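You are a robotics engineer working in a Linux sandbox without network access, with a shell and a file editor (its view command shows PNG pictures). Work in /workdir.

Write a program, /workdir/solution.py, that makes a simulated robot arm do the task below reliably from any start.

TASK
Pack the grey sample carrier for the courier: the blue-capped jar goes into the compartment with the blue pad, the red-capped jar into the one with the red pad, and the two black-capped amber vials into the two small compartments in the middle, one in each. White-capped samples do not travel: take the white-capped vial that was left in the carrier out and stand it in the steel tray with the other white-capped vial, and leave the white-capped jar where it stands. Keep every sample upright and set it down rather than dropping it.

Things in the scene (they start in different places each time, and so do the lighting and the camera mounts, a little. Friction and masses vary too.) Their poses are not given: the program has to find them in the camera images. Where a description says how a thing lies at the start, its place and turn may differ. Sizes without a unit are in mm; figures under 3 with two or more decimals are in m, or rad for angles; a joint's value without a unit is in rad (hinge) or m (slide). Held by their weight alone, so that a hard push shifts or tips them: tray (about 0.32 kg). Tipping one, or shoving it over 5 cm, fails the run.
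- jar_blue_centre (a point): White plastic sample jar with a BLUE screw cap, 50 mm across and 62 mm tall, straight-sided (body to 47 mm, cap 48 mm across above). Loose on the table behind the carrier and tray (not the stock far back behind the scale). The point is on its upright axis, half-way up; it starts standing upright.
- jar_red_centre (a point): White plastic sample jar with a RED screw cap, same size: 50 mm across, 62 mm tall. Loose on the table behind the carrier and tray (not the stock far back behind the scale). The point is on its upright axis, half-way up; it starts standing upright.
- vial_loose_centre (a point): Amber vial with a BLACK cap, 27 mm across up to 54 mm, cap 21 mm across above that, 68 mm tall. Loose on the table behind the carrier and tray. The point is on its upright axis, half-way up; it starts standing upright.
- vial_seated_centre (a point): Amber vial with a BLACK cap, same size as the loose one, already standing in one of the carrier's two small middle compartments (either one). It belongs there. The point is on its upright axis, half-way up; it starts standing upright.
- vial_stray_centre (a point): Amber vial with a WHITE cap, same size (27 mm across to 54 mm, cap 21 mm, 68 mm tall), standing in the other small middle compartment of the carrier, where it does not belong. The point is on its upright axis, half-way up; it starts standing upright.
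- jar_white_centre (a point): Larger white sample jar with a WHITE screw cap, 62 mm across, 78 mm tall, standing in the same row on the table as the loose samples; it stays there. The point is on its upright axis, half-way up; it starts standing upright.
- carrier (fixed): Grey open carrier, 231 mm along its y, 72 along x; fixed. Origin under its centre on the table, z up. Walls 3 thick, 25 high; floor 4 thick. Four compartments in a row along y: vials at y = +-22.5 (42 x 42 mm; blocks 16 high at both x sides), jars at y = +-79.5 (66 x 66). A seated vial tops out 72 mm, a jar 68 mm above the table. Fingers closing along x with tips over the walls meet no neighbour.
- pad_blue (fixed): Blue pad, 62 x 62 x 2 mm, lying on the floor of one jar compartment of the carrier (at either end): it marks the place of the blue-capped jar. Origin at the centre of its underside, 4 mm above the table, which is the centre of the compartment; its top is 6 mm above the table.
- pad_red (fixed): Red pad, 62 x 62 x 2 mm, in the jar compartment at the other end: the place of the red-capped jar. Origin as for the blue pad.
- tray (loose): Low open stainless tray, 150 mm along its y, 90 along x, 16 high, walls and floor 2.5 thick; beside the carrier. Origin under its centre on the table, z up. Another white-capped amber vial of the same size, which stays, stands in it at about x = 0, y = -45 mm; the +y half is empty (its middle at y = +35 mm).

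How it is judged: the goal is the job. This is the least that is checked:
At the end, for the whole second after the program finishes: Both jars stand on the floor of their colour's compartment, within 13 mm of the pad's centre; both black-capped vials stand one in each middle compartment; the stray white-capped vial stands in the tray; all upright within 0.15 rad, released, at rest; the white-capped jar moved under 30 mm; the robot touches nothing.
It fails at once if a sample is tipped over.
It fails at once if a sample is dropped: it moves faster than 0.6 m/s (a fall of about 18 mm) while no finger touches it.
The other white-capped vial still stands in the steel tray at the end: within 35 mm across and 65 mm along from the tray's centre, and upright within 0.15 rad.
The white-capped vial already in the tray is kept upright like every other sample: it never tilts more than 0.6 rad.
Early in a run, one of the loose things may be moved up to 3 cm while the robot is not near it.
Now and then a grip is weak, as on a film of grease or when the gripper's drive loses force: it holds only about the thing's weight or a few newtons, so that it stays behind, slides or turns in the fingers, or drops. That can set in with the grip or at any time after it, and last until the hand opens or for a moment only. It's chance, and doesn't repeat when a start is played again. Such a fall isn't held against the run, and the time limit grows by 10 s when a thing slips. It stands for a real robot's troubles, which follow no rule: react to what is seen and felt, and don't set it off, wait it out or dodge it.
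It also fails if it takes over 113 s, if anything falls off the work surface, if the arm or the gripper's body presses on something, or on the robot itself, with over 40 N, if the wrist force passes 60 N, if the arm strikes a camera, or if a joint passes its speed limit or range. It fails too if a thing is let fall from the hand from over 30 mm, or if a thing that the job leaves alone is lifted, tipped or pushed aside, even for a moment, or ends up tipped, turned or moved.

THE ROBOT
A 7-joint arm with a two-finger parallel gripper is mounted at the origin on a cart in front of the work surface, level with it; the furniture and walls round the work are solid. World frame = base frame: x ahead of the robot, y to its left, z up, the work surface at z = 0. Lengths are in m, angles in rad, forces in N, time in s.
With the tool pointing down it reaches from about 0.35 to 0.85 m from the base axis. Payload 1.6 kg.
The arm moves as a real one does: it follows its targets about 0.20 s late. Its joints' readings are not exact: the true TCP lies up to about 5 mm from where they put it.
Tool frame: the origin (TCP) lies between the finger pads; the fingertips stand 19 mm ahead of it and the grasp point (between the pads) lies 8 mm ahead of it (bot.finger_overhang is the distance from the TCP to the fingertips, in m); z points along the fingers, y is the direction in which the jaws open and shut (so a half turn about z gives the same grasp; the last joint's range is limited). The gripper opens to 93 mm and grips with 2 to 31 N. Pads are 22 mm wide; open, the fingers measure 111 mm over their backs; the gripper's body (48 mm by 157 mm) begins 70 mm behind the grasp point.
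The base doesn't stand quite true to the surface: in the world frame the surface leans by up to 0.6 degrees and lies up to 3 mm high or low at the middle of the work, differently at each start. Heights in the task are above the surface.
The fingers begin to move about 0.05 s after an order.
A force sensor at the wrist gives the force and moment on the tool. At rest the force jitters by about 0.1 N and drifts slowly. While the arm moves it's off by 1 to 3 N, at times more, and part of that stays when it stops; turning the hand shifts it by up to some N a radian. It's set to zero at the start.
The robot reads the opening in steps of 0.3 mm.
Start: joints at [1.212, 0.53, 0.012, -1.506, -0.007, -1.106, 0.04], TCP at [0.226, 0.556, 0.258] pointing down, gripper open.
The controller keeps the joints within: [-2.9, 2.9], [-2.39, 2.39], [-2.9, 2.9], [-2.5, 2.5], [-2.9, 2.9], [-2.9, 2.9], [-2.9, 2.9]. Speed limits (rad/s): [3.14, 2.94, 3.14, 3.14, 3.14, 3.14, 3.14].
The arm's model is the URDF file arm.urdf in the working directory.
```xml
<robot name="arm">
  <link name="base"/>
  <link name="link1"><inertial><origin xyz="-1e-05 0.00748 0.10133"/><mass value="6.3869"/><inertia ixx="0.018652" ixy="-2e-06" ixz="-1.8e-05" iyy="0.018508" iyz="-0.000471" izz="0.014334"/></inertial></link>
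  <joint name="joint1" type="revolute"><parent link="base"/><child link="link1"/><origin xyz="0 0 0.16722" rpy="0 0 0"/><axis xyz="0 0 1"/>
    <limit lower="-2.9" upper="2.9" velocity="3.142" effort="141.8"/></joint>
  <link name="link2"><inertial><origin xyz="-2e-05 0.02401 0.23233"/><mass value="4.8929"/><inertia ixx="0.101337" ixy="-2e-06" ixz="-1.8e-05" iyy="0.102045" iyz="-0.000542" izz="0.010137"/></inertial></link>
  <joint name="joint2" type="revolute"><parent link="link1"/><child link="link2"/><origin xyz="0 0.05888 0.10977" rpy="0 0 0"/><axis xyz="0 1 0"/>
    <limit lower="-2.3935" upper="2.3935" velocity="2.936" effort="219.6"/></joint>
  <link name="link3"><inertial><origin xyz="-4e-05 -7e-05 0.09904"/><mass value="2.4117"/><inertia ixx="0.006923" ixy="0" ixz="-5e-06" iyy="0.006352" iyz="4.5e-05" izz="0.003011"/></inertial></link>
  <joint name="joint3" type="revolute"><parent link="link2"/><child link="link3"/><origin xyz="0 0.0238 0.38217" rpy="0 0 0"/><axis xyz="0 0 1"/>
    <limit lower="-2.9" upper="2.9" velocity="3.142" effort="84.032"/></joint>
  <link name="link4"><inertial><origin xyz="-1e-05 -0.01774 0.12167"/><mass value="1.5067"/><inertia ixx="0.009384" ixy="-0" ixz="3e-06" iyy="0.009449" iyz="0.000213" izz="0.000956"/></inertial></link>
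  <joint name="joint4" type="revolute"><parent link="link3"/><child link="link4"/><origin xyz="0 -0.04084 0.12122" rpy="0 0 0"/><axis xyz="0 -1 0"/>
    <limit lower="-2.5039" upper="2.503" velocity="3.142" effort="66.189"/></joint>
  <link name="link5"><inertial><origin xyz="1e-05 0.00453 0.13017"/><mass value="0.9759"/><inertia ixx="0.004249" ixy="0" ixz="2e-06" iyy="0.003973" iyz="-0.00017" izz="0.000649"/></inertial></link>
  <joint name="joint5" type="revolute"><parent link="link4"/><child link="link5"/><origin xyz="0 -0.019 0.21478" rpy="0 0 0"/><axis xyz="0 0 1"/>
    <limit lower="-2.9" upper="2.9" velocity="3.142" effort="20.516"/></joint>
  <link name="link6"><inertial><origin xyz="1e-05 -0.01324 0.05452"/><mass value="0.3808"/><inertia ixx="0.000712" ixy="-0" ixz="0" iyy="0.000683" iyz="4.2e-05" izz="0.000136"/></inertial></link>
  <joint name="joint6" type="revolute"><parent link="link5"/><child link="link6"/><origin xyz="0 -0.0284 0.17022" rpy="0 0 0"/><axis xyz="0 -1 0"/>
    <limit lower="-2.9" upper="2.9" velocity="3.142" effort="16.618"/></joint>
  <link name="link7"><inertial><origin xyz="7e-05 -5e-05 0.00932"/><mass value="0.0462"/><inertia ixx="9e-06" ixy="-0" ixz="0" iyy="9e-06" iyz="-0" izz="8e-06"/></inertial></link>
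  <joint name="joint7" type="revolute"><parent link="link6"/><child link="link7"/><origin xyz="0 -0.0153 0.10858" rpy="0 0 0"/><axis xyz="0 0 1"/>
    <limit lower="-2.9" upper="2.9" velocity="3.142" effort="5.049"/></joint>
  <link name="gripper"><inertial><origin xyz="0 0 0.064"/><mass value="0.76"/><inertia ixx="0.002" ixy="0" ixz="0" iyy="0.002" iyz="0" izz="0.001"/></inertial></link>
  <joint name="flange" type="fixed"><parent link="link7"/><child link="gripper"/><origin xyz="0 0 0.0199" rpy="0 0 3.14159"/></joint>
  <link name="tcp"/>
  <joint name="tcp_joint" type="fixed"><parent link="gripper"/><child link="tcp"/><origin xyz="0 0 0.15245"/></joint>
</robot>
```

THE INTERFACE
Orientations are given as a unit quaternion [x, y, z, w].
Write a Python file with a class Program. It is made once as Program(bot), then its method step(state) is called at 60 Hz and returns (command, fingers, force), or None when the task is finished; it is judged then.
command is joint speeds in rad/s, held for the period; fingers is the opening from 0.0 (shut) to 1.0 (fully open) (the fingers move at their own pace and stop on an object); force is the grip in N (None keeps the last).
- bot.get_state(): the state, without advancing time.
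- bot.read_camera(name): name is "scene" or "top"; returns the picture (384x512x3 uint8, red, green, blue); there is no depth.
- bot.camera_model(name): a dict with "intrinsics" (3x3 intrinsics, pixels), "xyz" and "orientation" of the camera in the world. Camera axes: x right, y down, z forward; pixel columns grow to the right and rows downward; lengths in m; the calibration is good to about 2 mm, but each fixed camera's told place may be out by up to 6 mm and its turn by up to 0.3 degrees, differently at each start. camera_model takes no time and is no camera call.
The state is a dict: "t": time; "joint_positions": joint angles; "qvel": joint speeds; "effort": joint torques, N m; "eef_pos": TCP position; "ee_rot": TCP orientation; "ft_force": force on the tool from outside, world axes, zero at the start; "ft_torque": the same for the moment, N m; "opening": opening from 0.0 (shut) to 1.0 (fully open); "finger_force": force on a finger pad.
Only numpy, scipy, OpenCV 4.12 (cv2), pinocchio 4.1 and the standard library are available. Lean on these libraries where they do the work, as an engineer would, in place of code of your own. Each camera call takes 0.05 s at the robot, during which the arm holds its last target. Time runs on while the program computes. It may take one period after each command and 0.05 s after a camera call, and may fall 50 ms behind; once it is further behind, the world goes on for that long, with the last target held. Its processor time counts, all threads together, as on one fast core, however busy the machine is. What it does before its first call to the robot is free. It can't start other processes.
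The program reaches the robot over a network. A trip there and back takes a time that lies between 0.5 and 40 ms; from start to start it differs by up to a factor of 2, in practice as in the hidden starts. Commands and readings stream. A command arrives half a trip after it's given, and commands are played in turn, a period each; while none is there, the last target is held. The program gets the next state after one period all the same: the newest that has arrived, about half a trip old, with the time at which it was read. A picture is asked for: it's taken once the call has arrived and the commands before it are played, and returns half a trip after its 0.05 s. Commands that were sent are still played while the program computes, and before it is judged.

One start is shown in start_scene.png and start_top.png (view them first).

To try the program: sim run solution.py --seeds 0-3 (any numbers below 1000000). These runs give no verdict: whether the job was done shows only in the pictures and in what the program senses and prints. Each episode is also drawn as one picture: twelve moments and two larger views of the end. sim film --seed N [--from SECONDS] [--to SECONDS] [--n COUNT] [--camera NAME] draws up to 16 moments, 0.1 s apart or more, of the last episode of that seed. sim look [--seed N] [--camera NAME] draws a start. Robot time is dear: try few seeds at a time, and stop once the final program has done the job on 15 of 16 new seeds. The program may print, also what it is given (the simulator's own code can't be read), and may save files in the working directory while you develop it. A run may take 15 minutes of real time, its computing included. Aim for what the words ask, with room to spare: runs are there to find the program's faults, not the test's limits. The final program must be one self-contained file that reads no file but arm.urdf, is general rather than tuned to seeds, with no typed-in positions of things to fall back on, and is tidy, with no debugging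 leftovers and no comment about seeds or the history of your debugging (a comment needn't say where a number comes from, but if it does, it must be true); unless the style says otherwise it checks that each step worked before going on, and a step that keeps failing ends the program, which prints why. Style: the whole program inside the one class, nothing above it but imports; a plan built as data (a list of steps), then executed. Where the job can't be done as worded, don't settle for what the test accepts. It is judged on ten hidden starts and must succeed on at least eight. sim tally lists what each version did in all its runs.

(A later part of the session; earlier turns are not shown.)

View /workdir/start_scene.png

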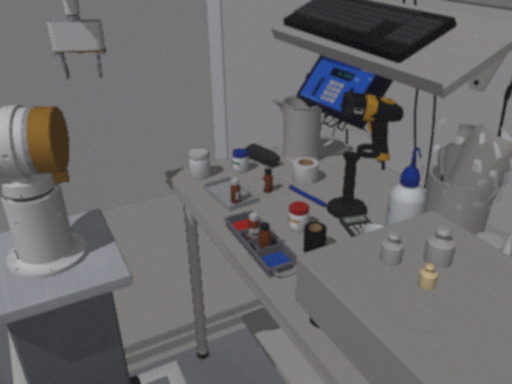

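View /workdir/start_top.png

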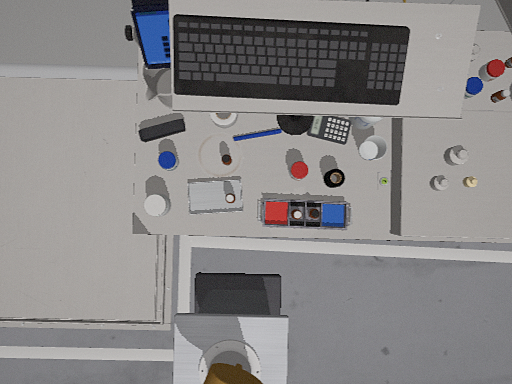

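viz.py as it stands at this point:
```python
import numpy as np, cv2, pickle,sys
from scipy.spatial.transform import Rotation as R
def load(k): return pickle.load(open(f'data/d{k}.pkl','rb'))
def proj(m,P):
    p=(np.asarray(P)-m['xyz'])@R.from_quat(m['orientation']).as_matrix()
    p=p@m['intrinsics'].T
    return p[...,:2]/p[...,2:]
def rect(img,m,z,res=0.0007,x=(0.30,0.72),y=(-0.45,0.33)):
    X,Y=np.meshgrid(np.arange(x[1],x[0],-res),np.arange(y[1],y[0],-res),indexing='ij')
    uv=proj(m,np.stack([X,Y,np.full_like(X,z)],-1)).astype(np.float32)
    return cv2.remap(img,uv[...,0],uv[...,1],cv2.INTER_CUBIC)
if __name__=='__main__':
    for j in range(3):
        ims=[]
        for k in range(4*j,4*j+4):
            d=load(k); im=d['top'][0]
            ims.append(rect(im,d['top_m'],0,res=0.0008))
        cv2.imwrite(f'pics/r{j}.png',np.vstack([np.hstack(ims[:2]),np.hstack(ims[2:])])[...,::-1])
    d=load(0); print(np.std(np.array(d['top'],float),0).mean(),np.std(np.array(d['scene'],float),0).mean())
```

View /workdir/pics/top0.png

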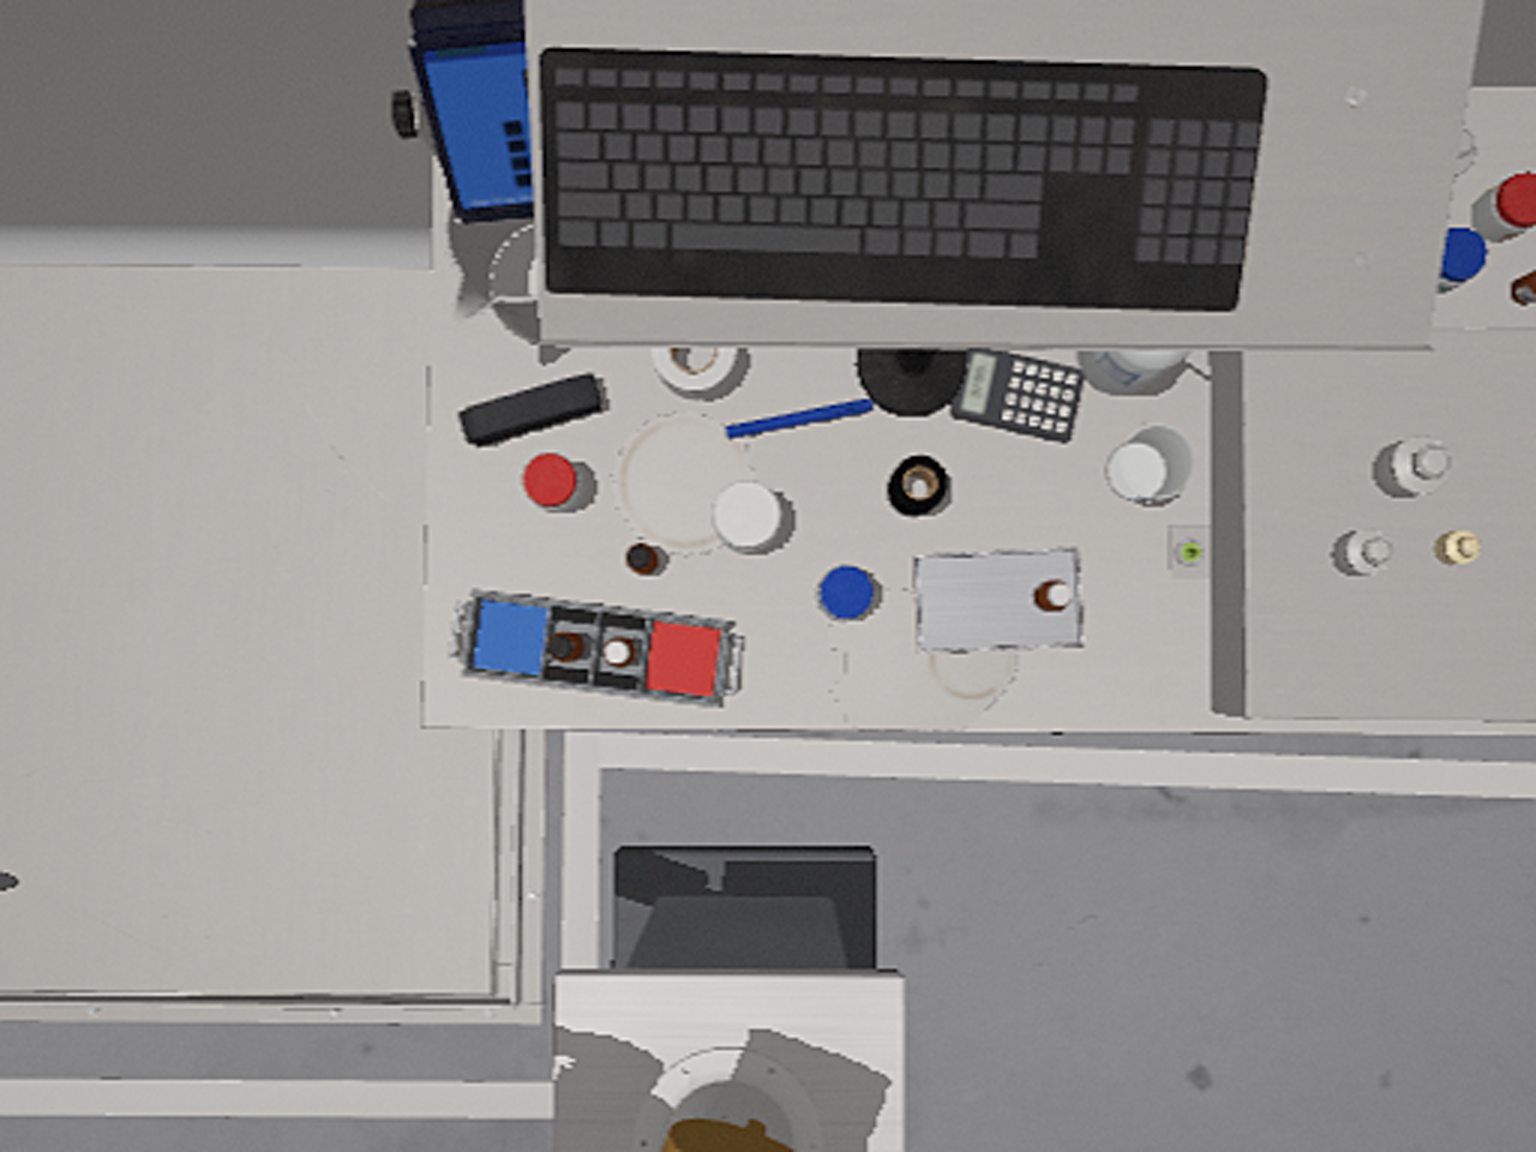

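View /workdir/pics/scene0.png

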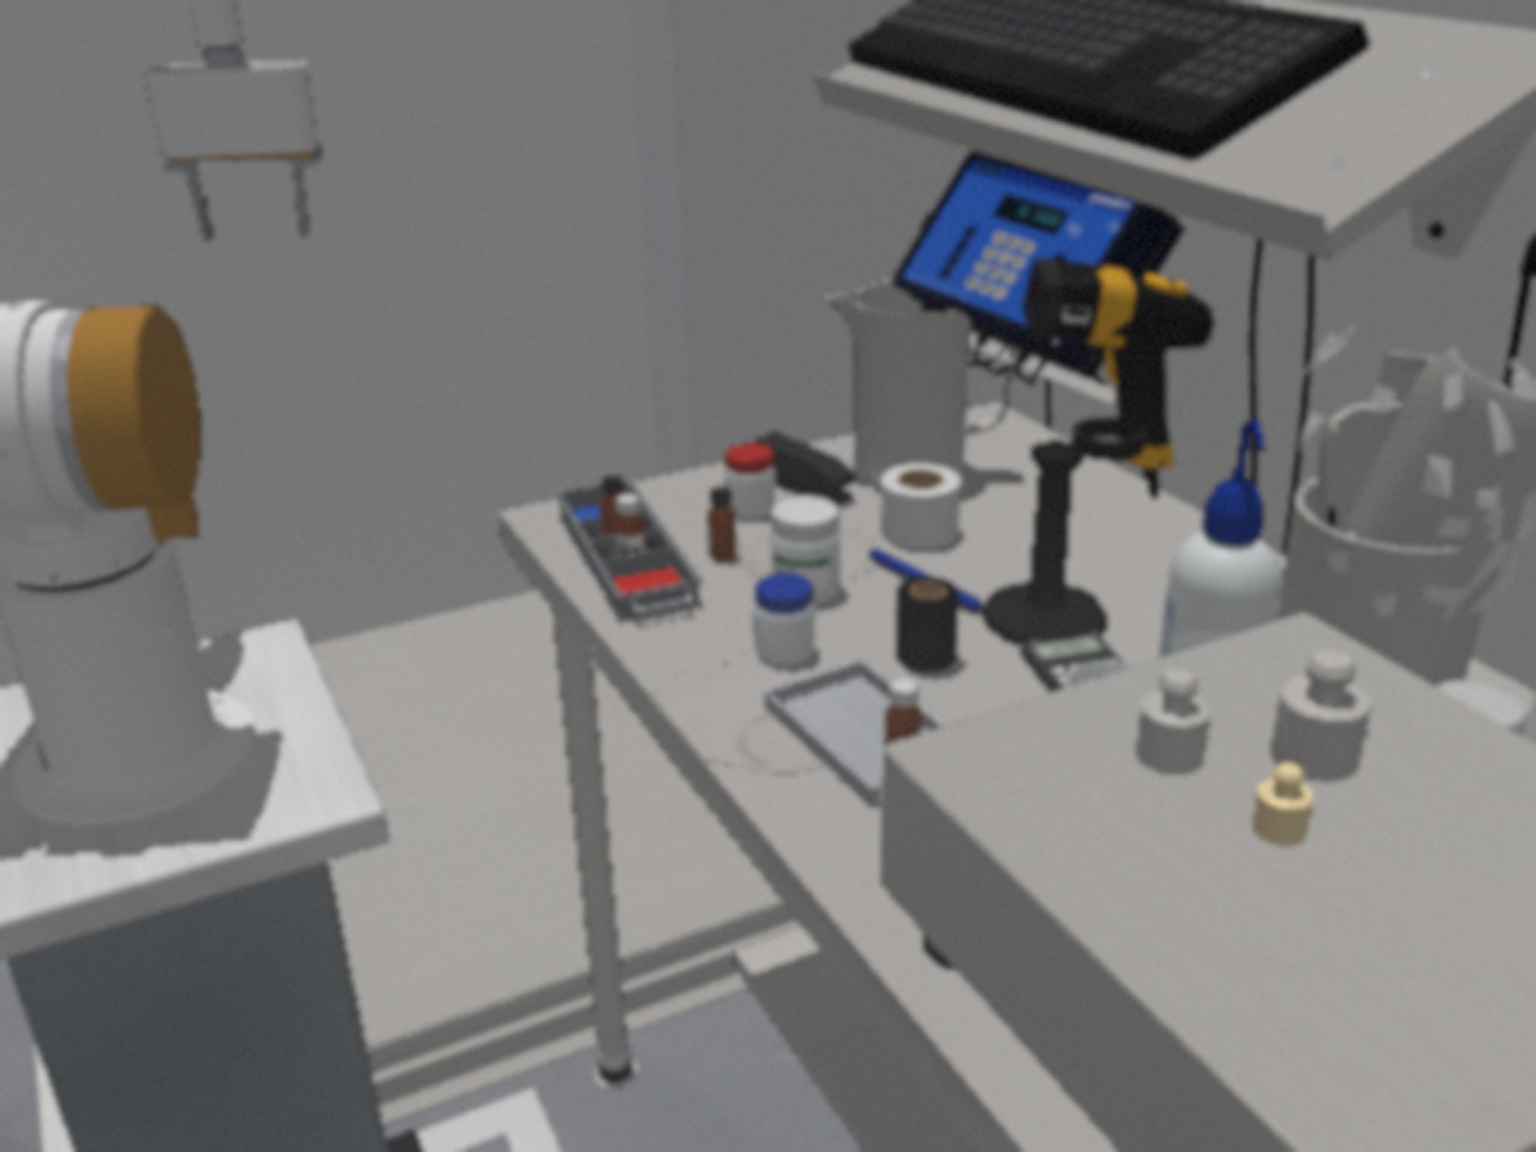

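```bash
cd /workdir; cat > tri.py <<'E'
from viz import *
d=load(0)
def ray(m,uv):
    v=R.from_quat(m['orientation']).as_matrix()@np.linalg.solve(m['intrinsics'],[(uv[0]+.5)/3-.5,(uv[1]+.5)/3-.5,1]); return m['xyz'],v/np.linalg.norm(v)
def tri(a,b):
    (o,u),(p,v)=ray(d['top_m'],a),ray(d['scene_m'],b)
    t=np.linalg.lstsq(np.c_[u,-v],p-o,rcond=None)[0]
    return np.round(o+t[0]*u,3),np.round(np.linalg.norm(o+t[0]*u-p-t[1]*v),4)
for n,a,b in [('shelfL',(540,343),(816,80)),('shelfR',(1433,347),(1325,222)),('scale',(1247,716),(886,750)),('spool',(921,482),(928,590)),('tape',(695,352),(920,480)),('stapler',(470,425),(770,437)),('red',(550,480),(749,455)),('blue',(846,593),(784,587)),('white',(746,515),(805,510)),('corner',(423,726),(500,515)),('vial',(1058,595),(904,685))]:
    print(n,tri(a,b))
for n,b,ys in [('scanner nose',(1030,290),(-.15,-.1,-.05)),('jug',(830,298),(.15,.2,.25)),('bottle',(1255,425),(-.3,-.35))]:
    o,v=ray(d['scene_m'],b)
    print(n,[np.round(o+v*(y-o[1])/v[1],3) for y in ys])
import pinocchio as pin
m=pin.buildModelFromUrdf('arm.urdf');D=m.createData();f=m.getFrameId('tcp')
for p in ([.6,0,.12],[.6,.25,.12],[.6,0,.05],[.38,0,.05],[.4,-.3,.05],[.4,.3,.05]):
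    q=np.array([1.212,0.53,0.012,-1.506,-0.007,-1.106,0.04]);q[0]=0
    T=pin.SE3(np.array([[0,1,0],[1,0,0],[0,0,-1.]]),np.array(p))
    for i in range(100):
        pin.framesForwardKinematics(m,D,q);c=D.oMf[f]
        e=np.r_[T.translation-c.translation,pin.log3(T.rotation@c.rotation.T)]
        J=pin.computeFrameJacobian(m,D,q,f,pin.LOCAL_WORLD_ALIGNED)[:,[0,1,3,4,5,6]]
        q[[0,1,3,4,5,6]]+=.3*np.linalg.solve(J,e)
    print(p,q.round(2),[D.oMi[i].translation.round(3) for i in (4,5,6,7)])
E
python3 tri.py
```

```text
shelfL (array([0.651, 0.111, 0.422]), np.float64(0.0018))
shelfR (array([ 0.65 , -0.467,  0.417]), np.float64(0.0012))
scale (array([ 0.397, -0.431,  0.137]), np.float64(0.0003))
spool (array([ 0.598, -0.168,  0.068]), np.float64(0.0018))
tape (array([0.715, 0.033, 0.062]), np.float64(0.0007))
stapler (array([0.651, 0.236, 0.049]), np.float64(0.0076))
red (array([0.6  , 0.16 , 0.068]), np.float64(0.0011))
blue (array([ 0.5  , -0.101,  0.067]), np.float64(0.0))
white (array([ 0.568, -0.014,  0.085]), np.float64(0.0))
corner (array([0.379, 0.285, 0.006]), np.float64(0.0026))
vial (array([ 0.499, -0.287,  0.073]), np.float64(0.0008))
scanner nose [array([ 0.695, -0.15 ,  0.295]), array([ 0.732, -0.1  ,  0.276]), array([ 0.77 , -0.05 ,  0.258])]
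jug [array([0.686, 0.15 , 0.215]), array([0.713, 0.2  , 0.198]), array([0.741, 0.25 , 0.18 ])]
bottle [array([ 0.793, -0.3  ,  0.214]), array([ 0.741, -0.35 ,  0.242])]
[0.6, 0, 0.12] [ 0.03  0.69  0.01 -1.64 -0.01 -0.81 -1.53] [array([0.318, 0.05 , 0.666]), array([0.475, 0.038, 0.518]), array([0.599, 0.015, 0.401]), array([ 0.6  , -0.   ,  0.292])]
[0.6, 0.25, 0.12] [ 0.42  0.76  0.01 -1.48 -0.01 -0.9  -1.14] [array([0.301, 0.18 , 0.641]), array([0.461, 0.234, 0.507]), array([0.594, 0.264, 0.401]), array([0.6  , 0.25 , 0.292])]
[0.6, 0, 0.05] [ 0.03  0.79  0.01 -1.68 -0.01 -0.68 -1.52] [array([0.356, 0.052, 0.631]), array([0.491, 0.039, 0.464]), array([0.599, 0.015, 0.331]), array([ 0.6  , -0.   ,  0.222])]
[0.38, 0, 0.05] [ 0.05  0.57  0.01 -2.29 -0.02 -0.28 -1.49] [array([0.269, 0.054, 0.701]), array([0.33 , 0.04 , 0.494]), array([0.379, 0.015, 0.331]), array([ 0.38 , -0.   ,  0.222])]
[0.4, -0.3, 0.05] [-0.61  0.68  0.01 -1.97 -0.02 -0.5  -2.16] [array([ 0.282, -0.146,  0.67 ]), array([ 0.357, -0.219,  0.481]), array([ 0.408, -0.287,  0.331]), array([ 0.4  , -0.3  ,  0.222])]
[0.4, 0.3, 0.05] [ 0.68  0.68  0.01 -1.97 -0.02 -0.5  -0.87] [array([0.219, 0.23 , 0.67 ]), array([0.31 , 0.281, 0.481]), array([0.39 , 0.312, 0.331]), array([0.4  , 0.3  , 0.222])]
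```

```bash
cd /workdir; mkdir -p exp; cat > exp1.py <<'E'
import numpy as np, cv2, pickle, pinocchio as pin
from scipy.spatial.transform import Rotation as R
class Program:
    def __init__(s,bot):
        s.bot=bot; s.m=pin.buildModelFromUrdf('arm.urdf'); s.D=s.m.createData(); s.f=s.m.getFrameId('tcp')
        s.st=bot.get_state(); s.q=s.st['joint_positions'].copy(); s.op=1.; s.F=10; s.log=[]; s.ims=[]
        pin.framesForwardKinematics(s.m,s.D,s.q); s.p=s.D.oMf[s.f].translation.copy(); s.R=s.D.oMf[s.f].rotation.copy()
        s.g=s.run()
    def rot(s,yaw,lean=0): return R.from_euler('z',yaw).as_matrix()@np.array([[0,1,0],[1,0,0],[0,0,-1.]])@R.from_euler('y',lean).as_matrix()
    def servo(s,p,Rm):
        q=s.q.copy(); a=[0,1,3,4,5,6]
        for i in range(2):
            J=pin.computeFrameJacobian(s.m,s.D,q,s.f,pin.LOCAL_WORLD_ALIGNED)[:,a]
            pin.framesForwardKinematics(s.m,s.D,q);c=s.D.oMf[s.f]
            q[a]+=np.linalg.solve(J,np.r_[p-c.translation,pin.log3(Rm@c.rotation.T)])
        v=(q-s.q)*60; s.q=q; s.p=p; s.R=Rm; return v
    def move(s,p,Rm,T):
        p0,R0=s.p,s.R; w=pin.log3(Rm@R0.T); n=int(T*60)
        for i in range(1,n+1):
            u=i/n; u=u**3*(10-15*u+6*u*u); yield s.servo(p0+u*(np.array(p)-p0),pin.exp3(u*w)@R0)
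    def wait(s,T):
        for i in range(int(T*60)): yield np.zeros(7)
    def snap(s):
        s.ims.append((s.bot.read_camera('top'),s.bot.read_camera('scene'),s.st))
    def run(s):
        s.snap()
        yield from s.move([.42,.25,.16],s.rot(0),2); yield from s.wait(.7); s.snap()
        yield from s.move([.45,-.05,.13],s.rot(0),1.5); yield from s.wait(.7); s.snap()
        yield from s.move([.45,-.05,.13],s.rot(np.pi/2),1.5); yield from s.wait(.7); s.snap()
        s.op=0; yield from s.wait(1.2); s.snap()
        yield from s.move([.45,-.05,.13],s.rot(0),1.2)
        yield from s.move([.41,-.1,.03],s.rot(0),1.5); yield from s.wait(.7); s.snap()
        f0=s.st['ft_force'][2]
        while s.st['ft_force'][2]-f0<2 and s.p[2]>0.0: yield s.servo(s.p-[0,0,.01/60],s.R)
        yield from s.wait(.6)
        yield from s.move([.41,-.1,.13],s.rot(0),1); yield from s.wait(.5)
        pickle.dump((s.log,s.ims,s.bot.camera_model('top'),s.bot.camera_model('scene')),open('exp/e1.pkl','wb'))
    def step(s,st):
        s.st=st; s.log.append((dict(st),s.p.copy(),s.q.copy(),s.op))
        v=next(s.g,None)
        return None if v is None else (v,s.op,s.F)
E
sim run exp1.py --seeds 0; python3 -c "
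import pickle,numpy as np,cv2
log,ims,mt,ms=pickle.load(open('exp/e1.pkl','rb'))
up=lambda a:cv2.resize(a,None,fx=2,fy=2,interpolation=cv2.INTER_CUBIC)
cv2.imwrite('pics/a.png',np.vstack([np.hstack([up(i[0][80:330,110:360]) for i in ims[1:5]]),np.hstack([up(i[1][0:250,110:360]) for i in ims[1:5]])])[...,::-1])
np.set_printoptions(precision=2,suppress=True,linewidth=200)
for k,(st,p,q,op) in enumerate(log):
    if k%12==0 or (st['t']>13.6 and k%3==0 and p[2]<.031): print(round(st['t'],2),p*1e3,(st['eef_pos']-p)*1e3,st['ft_force'],round(st['opening'],3),round(st['finger_force'],1))
"
```

View /workdir/pics/a.png

```text
seed 0: ran (17.47 s)
  peaks (forces smoothed over 0.04 s; joint_speed as a share of its limit): {'wrist_N': 39.82, 'joint_speed': 0.73}
seed 0 drawn, picture: /workdir/pics/film_13_0.png
1 run
0.0 [225.7  555.88 257.04] [0. 0. 0.] [0. 0. 0.] 0.999 0.0
0.36 [227.36 553.26 256.21] [-1.65  2.63  0.84] [-0.02 -0.21  0.01] 0.999 0.0
0.56 [236.95 538.16 251.42] [-9.41 15.55  4.89] [-0.71  0.85 -0.49] 0.999 0.0
0.76 [257.39 506.   241.22] [-20.42  32.54  10.45] [-2.07 -0.45  0.53] 0.999 0.0
0.96 [287.38 458.78 226.24] [-30.62  49.32  16.03] [-1.55 -0.04 -0.54] 0.999 0.0
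1.16 [322.85 402.94 208.52] [-36.96  59.95  19.59] [-0.64  0.76  0.11] 0.999 0.0
1.36 [358.32 347.1  190.8 ] [-37.63  61.46  20.28] [-1.38  2.52 -1.18] 0.999 0.0
1.56 [388.31 299.88 175.83] [-32.71  53.41  17.84] [-2.51  0.84  0.12] 0.999 0.0
1.76 [408.75 267.72 165.62] [-23.2   37.88  13.49] [-2.07  0.65 -1.15] 0.999 0.0
1.96 [418.34 252.62 160.83] [-12.01  19.23   7.4 ] [-1.3  -0.74 -0.43] 0.999 0.0
2.16 [420. 250. 160.] [-3.13  4.81  2.72] [-2.35  0.14 -0.64] 0.999 0.0
2.36 [420. 250. 160.] [-0.44  1.01  0.99] [-2.48  0.22 -0.64] 0.999 0.0
2.56 [420. 250. 160.] [-0.12  0.55  0.65] [-2.34  0.14 -0.33] 0.999 0.0
2.76 [420. 250. 160.] [0.03 0.25 0.48] [-2.21  0.22 -0.52] 0.999 0.0
3.13 [420.08 249.2  159.92] [0.04 0.85 0.49] [-2.14  0.19 -0.5 ] 0.999 0.0
3.33 [421.74 232.62 158.26] [-1.44 15.9   1.66] [-2.27  0.42 -0.38] 0.999 0.0
3.53 [426.3  187.04 153.7 ] [-4.36 45.    4.26] [-1.91  1.06 -1.26] 0.999 0.0
3.73 [433.13 118.69 146.87] [-6.36 70.4   7.31] [-2.44  0.76 -0.09] 0.999 0.0
3.93 [440.48  45.23 139.52] [-6.71 78.85  8.42] [-3.18  1.07 -1.1 ] 0.999 0.0
4.13 [446.34 -13.44 133.66] [-5.29 66.08  7.76] [-2.26 -2.41 -0.58] 0.999 0.0
4.33 [449.42 -44.24 130.58] [-4.23 37.66  4.4 ] [-2.8  -0.34 -0.36] 0.999 0.0
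4.53 [450. -50. 130.] [-2.27  9.92  1.32] [-1.95  0.28 -0.62] 0.999 0.0
4.73 [450. -50. 130.] [-0.53  1.43  0.61] [-2.2   0.04 -0.02] 0.999 0.0
4.93 [450. -50. 130.] [-0.02  0.62  0.58] [-2.3   0.46 -0.41] 0.999 0.0
5.13 [450. -50. 130.] [0.09 0.19 0.44] [-2.65  0.07 -0.45] 0.999 0.0
5.51 [450. -50. 130.] [ 0.11 -0.14  0.37] [-2.52  0.05 -0.17] 0.999 0.0
5.71 [450. -50. 130.] [ 0.14 -0.17  0.38] [-2.1  -0.37 -0.11] 0.999 0.0
5.91 [450. -50. 130.] [ 0.12 -0.17  0.38] [-2.67 -0.36  0.11] 0.999 0.0
6.11 [450. -50. 130.] [ 0.13 -0.19  0.38] [-3.96 -0.15  0.06] 0.999 0.0
6.31 [450. -50. 130.] [ 0.12 -0.17  0.37] [-6.51 -2.3  -0.22] 0.999 0.0
6.51 [450. -50. 130.] [ 0.12 -0.17  0.39] [-8.09 -3.82 -0.65] 0.999 0.0
6.71 [450. -50. 130.] [ 0.13 -0.19  0.39] [-6.15 -4.29  0.04] 0.999 0.0
6.91 [450. -50. 130.] [ 0.12 -0.15  0.37] [-7.19 -4.35  0.05] 0.999 0.0
7.11 [450. -50. 130.] [ 0.14 -0.08  0.37] [-7.23 -4.55 -0.3 ] 0.999 0.0
7.31 [450. -50. 130.] [ 0.16 -0.07  0.37] [-6.98 -4.6  -0.33] 0.999 0.0
7.51 [450. -50. 130.] [ 0.14 -0.08  0.37] [-7.06 -4.56 -0.37] 0.999 0.0
7.88 [450. -50. 130.] [ 0.16 -0.08  0.38] [-6.99 -4.73 -0.3 ] 0.988 0.0
8.08 [450. -50. 130.] [ 0.15 -0.08  0.37] [-6.9  -4.59 -0.35] 0.442 0.0
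8.28 [450. -50. 130.] [ 0.14 -0.08  0.37] [-7.   -4.61 -0.33] 0.016 0.0
8.48 [450. -50. 130.] [ 0.15 -0.08  0.38] [-6.96 -4.61 -0.27] 0.005 0.0
8.68 [450. -50. 130.] [ 0.13 -0.09  0.36] [-7.   -4.61 -0.33] 0.005 0.0
8.88 [450. -50. 130.] [ 0.13 -0.09  0.36] [-6.98 -4.63 -0.35] 0.005 0.0
9.26 [450. -50. 130.] [ 0.16 -0.08  0.37] [-7.05 -4.65 -0.25] 0.005 0.0
9.46 [450. -50. 130.] [ 0.13 -0.09  0.36] [-6.96 -5.04 -0.02] 0.005 0.0
9.66 [450. -50. 130.] [ 0.14 -0.07  0.36] [-6.15 -4.65  0.27] 0.005 0.0
9.86 [450. -50. 130.] [ 0.17 -0.09  0.38] [-6.61 -2.3  -0.19] 0.005 0.0
10.06 [450. -50. 130.] [ 0.14 -0.08  0.37] [-3.55  0.71 -0.13] 0.005 0.0
10.26 [450. -50. 130.] [ 0.14 -0.11  0.37] [-3.    0.28 -0.79] 0.005 0.0
10.46 [449.89 -50.13 129.73] [0.27 0.05 0.65] [-0.72  0.69 -0.75] 0.005 0.0
10.66 [447.68 -52.9  124.21] [2.92 2.53 5.89] [-0.23 -0.19  0.21] 0.005 0.0
10.86 [441.6  -60.49 109.01] [ 7.1   7.48 15.73] [-0.96  0.15  0.04] 0.005 0.0
11.06 [432.49 -71.88  86.23] [ 9.89 11.69 23.71] [-0.17  0.58  0.41] 0.005 0.0
11.26 [422.7  -84.13  61.74] [10.76 12.98 26.21] [-1.12 -0.35  0.22] 0.005 0.0
11.46 [414.87 -93.91  42.19] [ 8.72 10.82 21.73] [-0.1  -0.32 -0.94] 0.005 0.0
11.66 [410.77 -99.04  31.92] [ 4.59  6.18 12.19] [-0.49 -0.32  0.14] 0.005 0.0
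11.86 [ 410. -100.   30.] [1.4  1.76 3.68] [-1.   -0.16 -0.23] 0.005 0.0
12.06 [ 410. -100.   30.] [0.72 0.27 1.14] [-0.51  0.27 -0.47] 0.005 0.0
12.26 [ 410. -100.   30.] [0.61 0.08 0.78] [-0.64  0.5  -0.21] 0.005 0.0
12.46 [ 410. -100.   30.] [0.38 0.01 0.47] [-0.88  0.49 -0.14] 0.005 0.0
12.83 [ 410. -100.   29.] [ 0.25 -0.06  1.35] [-0.47  0.5   0.04] 0.005 0.0
13.03 [ 410. -100.   27.] [ 0.32 -0.06  2.43] [-0.36  0.1   0.11] 0.005 0.0
13.23 [ 410. -100.   25.] [ 0.19 -0.03  2.41] [-0.56  0.16 -0.15] 0.005 0.0
13.43 [ 410. -100.   23.] [ 0.22 -0.04  2.48] [-1.28  0.5   0.16] 0.005 0.0
13.63 [ 410. -100.   21.] [ 0.24 -0.05  2.5 ] [-0.75 -0.17 -0.36] 0.005 0.0
13.68 [ 410.  -100.    20.5] [ 0.25 -0.05  2.5 ] [-0.52  0.06 -0.1 ] 0.005 0.0
13.73 [ 410. -100.   20.] [ 0.25 -0.04  2.5 ] [-0.4   0.18 -0.15] 0.005 0.0
13.78 [ 410.  -100.    19.5] [ 0.25 -0.04  2.51] [-0.42  0.24  0.  ] 0.005 0.0
13.83 [ 410. -100.   19.] [ 0.24 -0.04  2.51] [-0.85  0.   -0.07] 0.005 0.0
13.88 [ 410.  -100.    18.5] [ 0.25 -0.03  2.51] [-0.86  0.45  0.04] 0.005 0.0
13.93 [ 410. -100.   18.] [ 0.28 -0.05  2.51] [-1.11  0.18  0.03] 0.005 0.0
13.98 [ 410.  -100.    17.5] [ 0.24 -0.02  2.5 ] [-1.15  0.45  0.57] 0.005 0.0
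14.03 [ 410. -100.   17.] [ 0.25 -0.06  2.58] [-1.76  1.87 12.96] 0.005 6.6
14.08 [ 410. -100.   17.] [ 0.27 -0.06  2.5 ] [-2.51  4.03 27.85] 0.005 13.9
14.13 [ 410. -100.   17.] [ 0.25 -0.05  2.48] [-3.72  4.47 28.95] 0.005 14.5
14.18 [ 410. -100.   17.] [ 0.26 -0.08  2.48] [-4.65  4.89 31.22] 0.005 15.6
14.23 [ 410. -100.   17.] [ 0.27 -0.09  2.46] [-5.33  5.8  35.47] 0.005 17.7
14.28 [ 410. -100.   17.] [ 0.26 -0.07  2.45] [-5.7   6.02 36.7 ] 0.005 18.3
14.33 [ 410. -100.   17.] [ 0.25 -0.05  2.44] [-5.77  6.05 37.66] 0.005 18.8
14.38 [ 410. -100.   17.] [ 0.26 -0.08  2.45] [-5.91  6.03 38.21] 0.005 19.1
14.43 [ 410. -100.   17.] [ 0.24 -0.07  2.43] [-5.88  6.18 38.38] 0.005 19.3
14.48 [ 410. -100.   17.] [ 0.26 -0.08  2.44] [-5.94  6.43 38.74] 0.005 19.4
14.53 [ 410. -100.   17.] [ 0.24 -0.07  2.44] [-5.86  6.43 38.95] 0.005 19.4
14.58 [ 410. -100.   17.] [ 0.24 -0.08  2.43] [-5.93  6.51 38.86] 0.005 19.5
14.63 [ 410. -100.   17.] [ 0.25 -0.07  2.44] [-6.    6.33 38.95] 0.005 19.5
14.68 [ 410.   -100.     17.13] [ 0.25 -0.08  2.31] [-6.03  6.48 38.97] 0.005 19.5
14.73 [ 410.   -100.     17.97] [ 0.25 -0.07  1.46] [-5.94  6.44 39.04] 0.005 19.5
14.78 [ 410.   -100.     20.01] [ 0.24 -0.06 -0.58] [-6.03  6.45 39.01] 0.005 19.5
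14.83 [ 410.   -100.     23.54] [ 0.26 -0.09 -4.11] [-6.09  6.39 38.9 ] 0.005 19.5
14.88 [ 410.  -100.    28.7] [ 0.27 -0.07 -9.18] [-4.17  4.69 24.33] 0.005 12.3
15.03 [ 410.   -100.     52.87] [ -1.58   0.12 -29.55] [-0.99 -0.22 -0.76] 0.005 0.0
15.23 [ 410.   -100.     94.13] [ -1.14  -0.   -43.43] [-0.08  0.75 -1.07] 0.005 0.0
15.43 [ 410.   -100.    123.46] [  0.13  -0.23 -33.23] [-0.31 -0.19 -0.44] 0.005 0.0
15.63 [ 410. -100.  130.] [ 0.84 -0.31 -9.64] [-0.16  0.02  0.1 ] 0.005 0.0
15.83 [ 410. -100.  130.] [ 0.11 -0.1  -1.29] [-0.86  0.27 -0.22] 0.005 0.0
16.03 [ 410. -100.  130.] [-0.4  -0.03 -0.89] [-0.59  0.47 -0.24] 0.005 0.0
```

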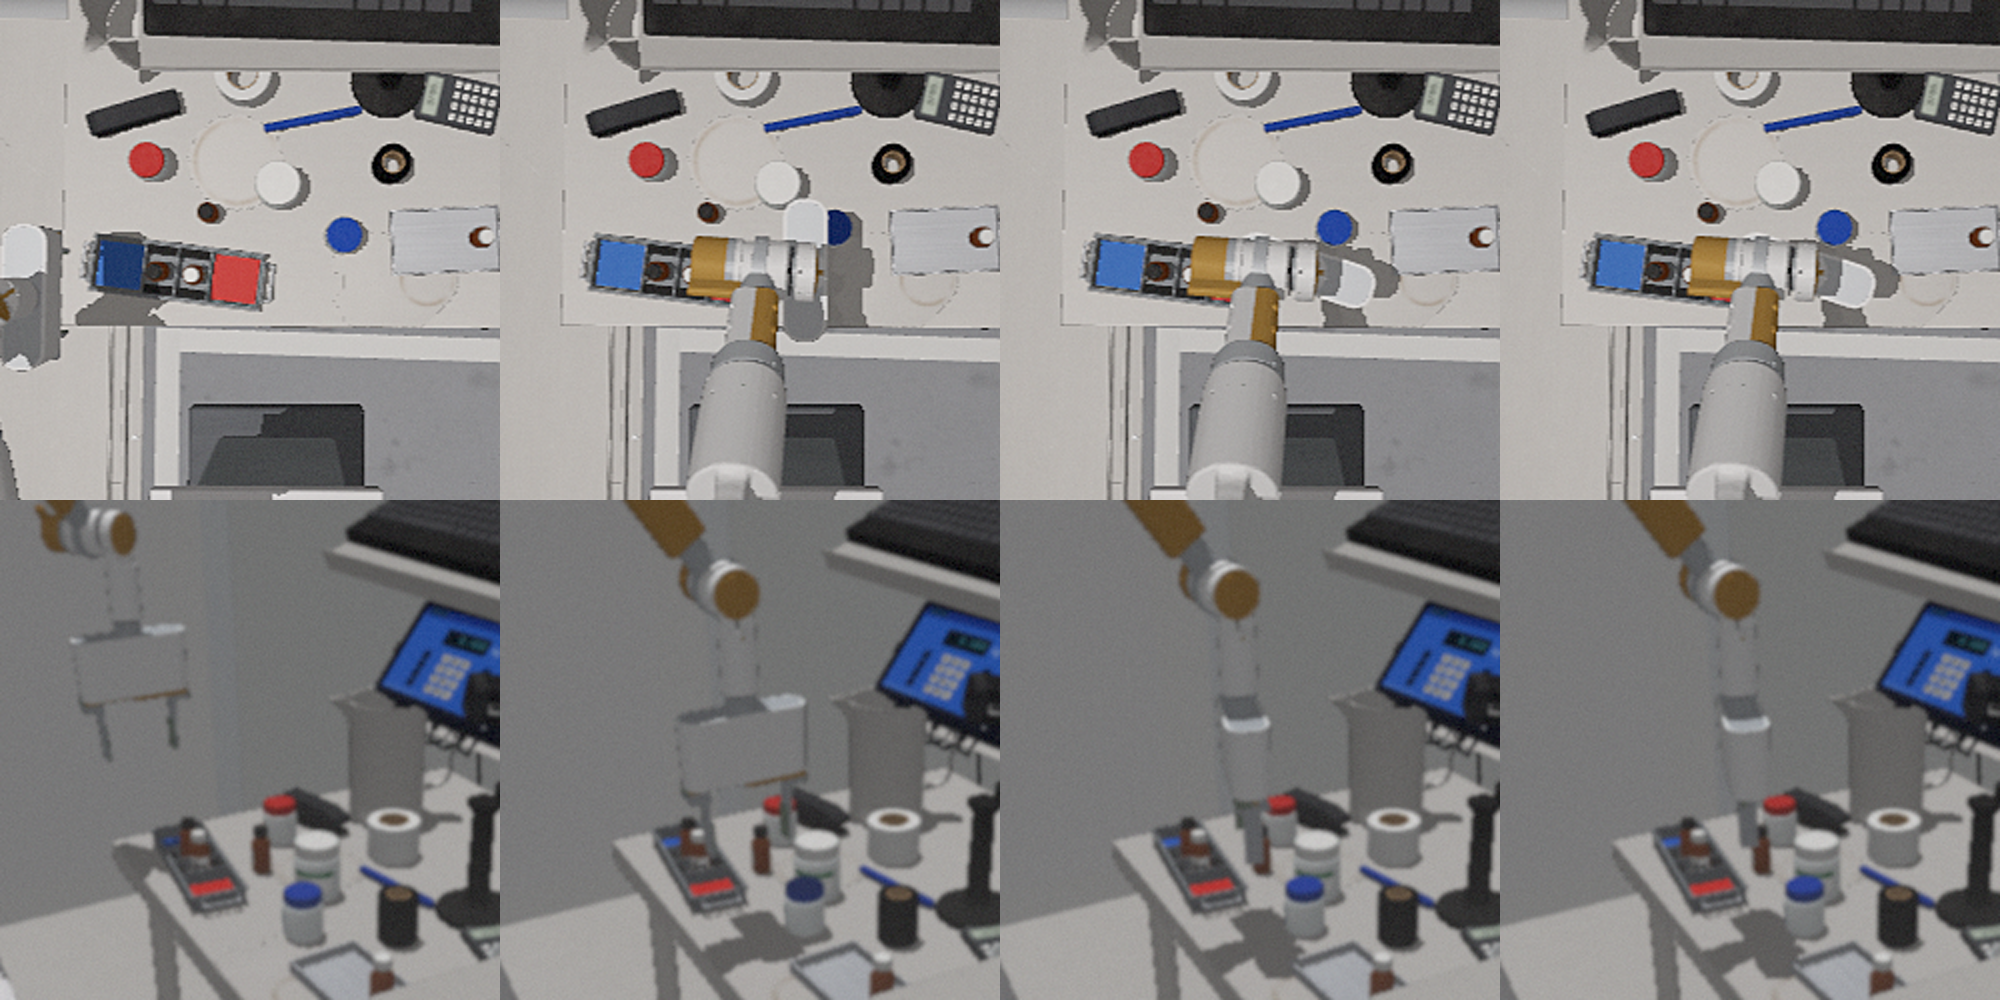

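```bash
cd /workdir; python3 - <<'E'
import re
s=open('exp1.py').read()
a=s.index("    def run(s):"); b=s.index("        pickle.dump")
s=s[:a]+'''    def probe(s):
        f0=s.st['ft_force'].copy()
        for i in range(30):
            s.op=min(.65,s.op+.025); yield np.zeros(7)
        yield from s.wait(.3)
        print(s.p.round(4),round(s.st['opening']*93,2),(s.st['ft_force']-f0).round(2),s.st['finger_force'])
        s.op=0; yield from s.wait(.4)
    def run(s):
        s.op=0; s.F=3; y=-.11; c=np.array([.441,.045,.0345]); ex=np.array([np.cos(y),np.sin(y),0]); ey=np.array([-ex[1],ex[0],0])
        yield from s.move(c+[0,0,.09],s.rot(y),2.4)
        yield from s.move(c,s.rot(y),1.2); yield from s.wait(.4); s.snap()
        for d in (0,.006,-.006):
            yield from s.move(c+d*ex,s.rot(y),.4); yield from s.wait(.4); yield from s.probe()
        yield from s.move(c,s.rot(y+np.pi/2),1.3)
        for d in (0,.006,-.006):
            yield from s.move(c+d*ey,s.R,.4); yield from s.wait(.4); yield from s.probe()
        yield from s.move(c+[0,0,.09],s.R,1)
        yield from s.move([.35,0,.15],s.rot(np.pi/2),1); yield from s.wait(.4); s.snap()
'''+s[b:]
open('exp2.py','w').write(s.replace('e1.pkl','e2.pkl'))
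E
sim run exp2.py --seeds 0; python3 - <<'E'
import pickle,numpy as np,cv2
from viz import *
log,ims,mt,ms=pickle.load(open('exp/e2.pkl','rb'))
np.set_printoptions(precision=2,suppress=True,linewidth=200)
for k,(st,p,q,op) in enumerate(log[280:370:3]): print(round(st['t'],2),round(op*93,1),round(st['opening']*93,1),st['ft_force'],round(st['finger_force'],1))
rows=[]
for k in (0,6,8,11):
    d=load(k); rows.append(rect(d['top'][0],d['top_m'],0,res=0.0004,x=(.38,.54),y=(-.42,.32)))
rows.append(rect(ims[1][0],mt,0,res=0.0004,x=(.32,.54),y=(-.42,.32)))
cv2.imwrite('pics/a.png',np.vstack(rows)[...,::-1])
E
```

View /workdir/pics/a.png

```text
seed 0: ran (21.35 s)
  peaks (forces smoothed over 0.04 s; joint_speed as a share of its limit): {'wrist_N': 8.27, 'joint_speed': 0.67}
  printed:
    [0.441  0.045  0.0345] 43.92 [-5.43  3.83  4.37] 3.11991109396331
    [0.447  0.0443 0.0345] 30.29 [-5.22  3.02  4.5 ] 3.1229053634160664
    [0.435  0.0457 0.0345] 52.25 [-1.93 -0.05  3.01] 3.082869152276544
    [0.441  0.045  0.0345] 52.25 [-0.11 -1.31  0.54] 3.004830040226807
    [0.4417 0.051  0.0345] 39.37 [ 0.63 -5.99 -0.36] 2.9858963907463476
    [0.4403 0.039  0.0345] 45.43 [-0.43  6.02  1.03] 3.027611360885203
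seed 0 drawn, picture: /workdir/pics/film_14_0.png
1 run
4.83 0 0.5 [-1.77  0.35 -0.28] 0.0
4.88 0 0.5 [-1.71  0.29 -0.25] 0.0
4.92 0 0.5 [-1.73  0.29 -0.29] 0.0
4.97 2.3 0.5 [-1.71  0.29 -0.34] 0.0
5.03 9.3 0.5 [-1.73  0.35 -0.28] 0.0
5.08 16.3 2.0 [-1.63  0.18 -0.27] 0.0
5.12 23.2 7.1 [-1.86  0.24 -0.24] 0.0
5.17 30.2 13.4 [-1.78  0.2  -0.14] 0.0
5.22 37.2 20.2 [-1.73  0.27 -0.21] 0.0
5.28 44.2 27.0 [-1.75  0.21 -0.15] 0.0
5.33 51.2 34.1 [-1.67  0.24 -0.2 ] 0.0
5.38 58.1 39.9 [-9.26  4.25  5.29] 3.4
5.42 60.5 42.4 [-7.35  4.3   4.22] 3.1
5.47 60.5 43.7 [-7.55  4.3   4.5 ] 3.1
5.53 60.5 43.9 [-7.15  4.07  4.1 ] 3.1
5.58 60.5 43.9 [-7.11  4.23  4.01] 3.1
5.62 60.5 43.9 [-7.19  4.29  4.2 ] 3.1
5.67 60.5 43.9 [-7.08  4.2   4.18] 3.1
5.72 60.5 43.9 [-7.17  4.18  4.19] 3.1
5.78 0 43.9 [-7.15  4.19  4.24] 3.1
5.83 0 43.9 [-7.18  4.18  4.11] 3.1
5.88 0 43.9 [-7.18  4.14  4.17] 3.1
5.92 0 41.1 [-1.38 -0.41  0.17] 0.0
5.97 0 31.0 [-1.41 -0.    0.04] 0.0
6.03 0 17.7 [-1.68  0.52 -0.18] 0.0
6.08 0 6.6 [-1.75  0.41 -0.23] 0.0
6.12 0 2.3 [-1.7   0.42 -0.32] 0.0
6.17 0 0.8 [-1.7   0.41 -0.3 ] 0.0
6.22 0 0.5 [-1.73  0.39 -0.4 ] 0.0
6.28 0 0.5 [-1.67  0.42 -0.28] 0.0
```

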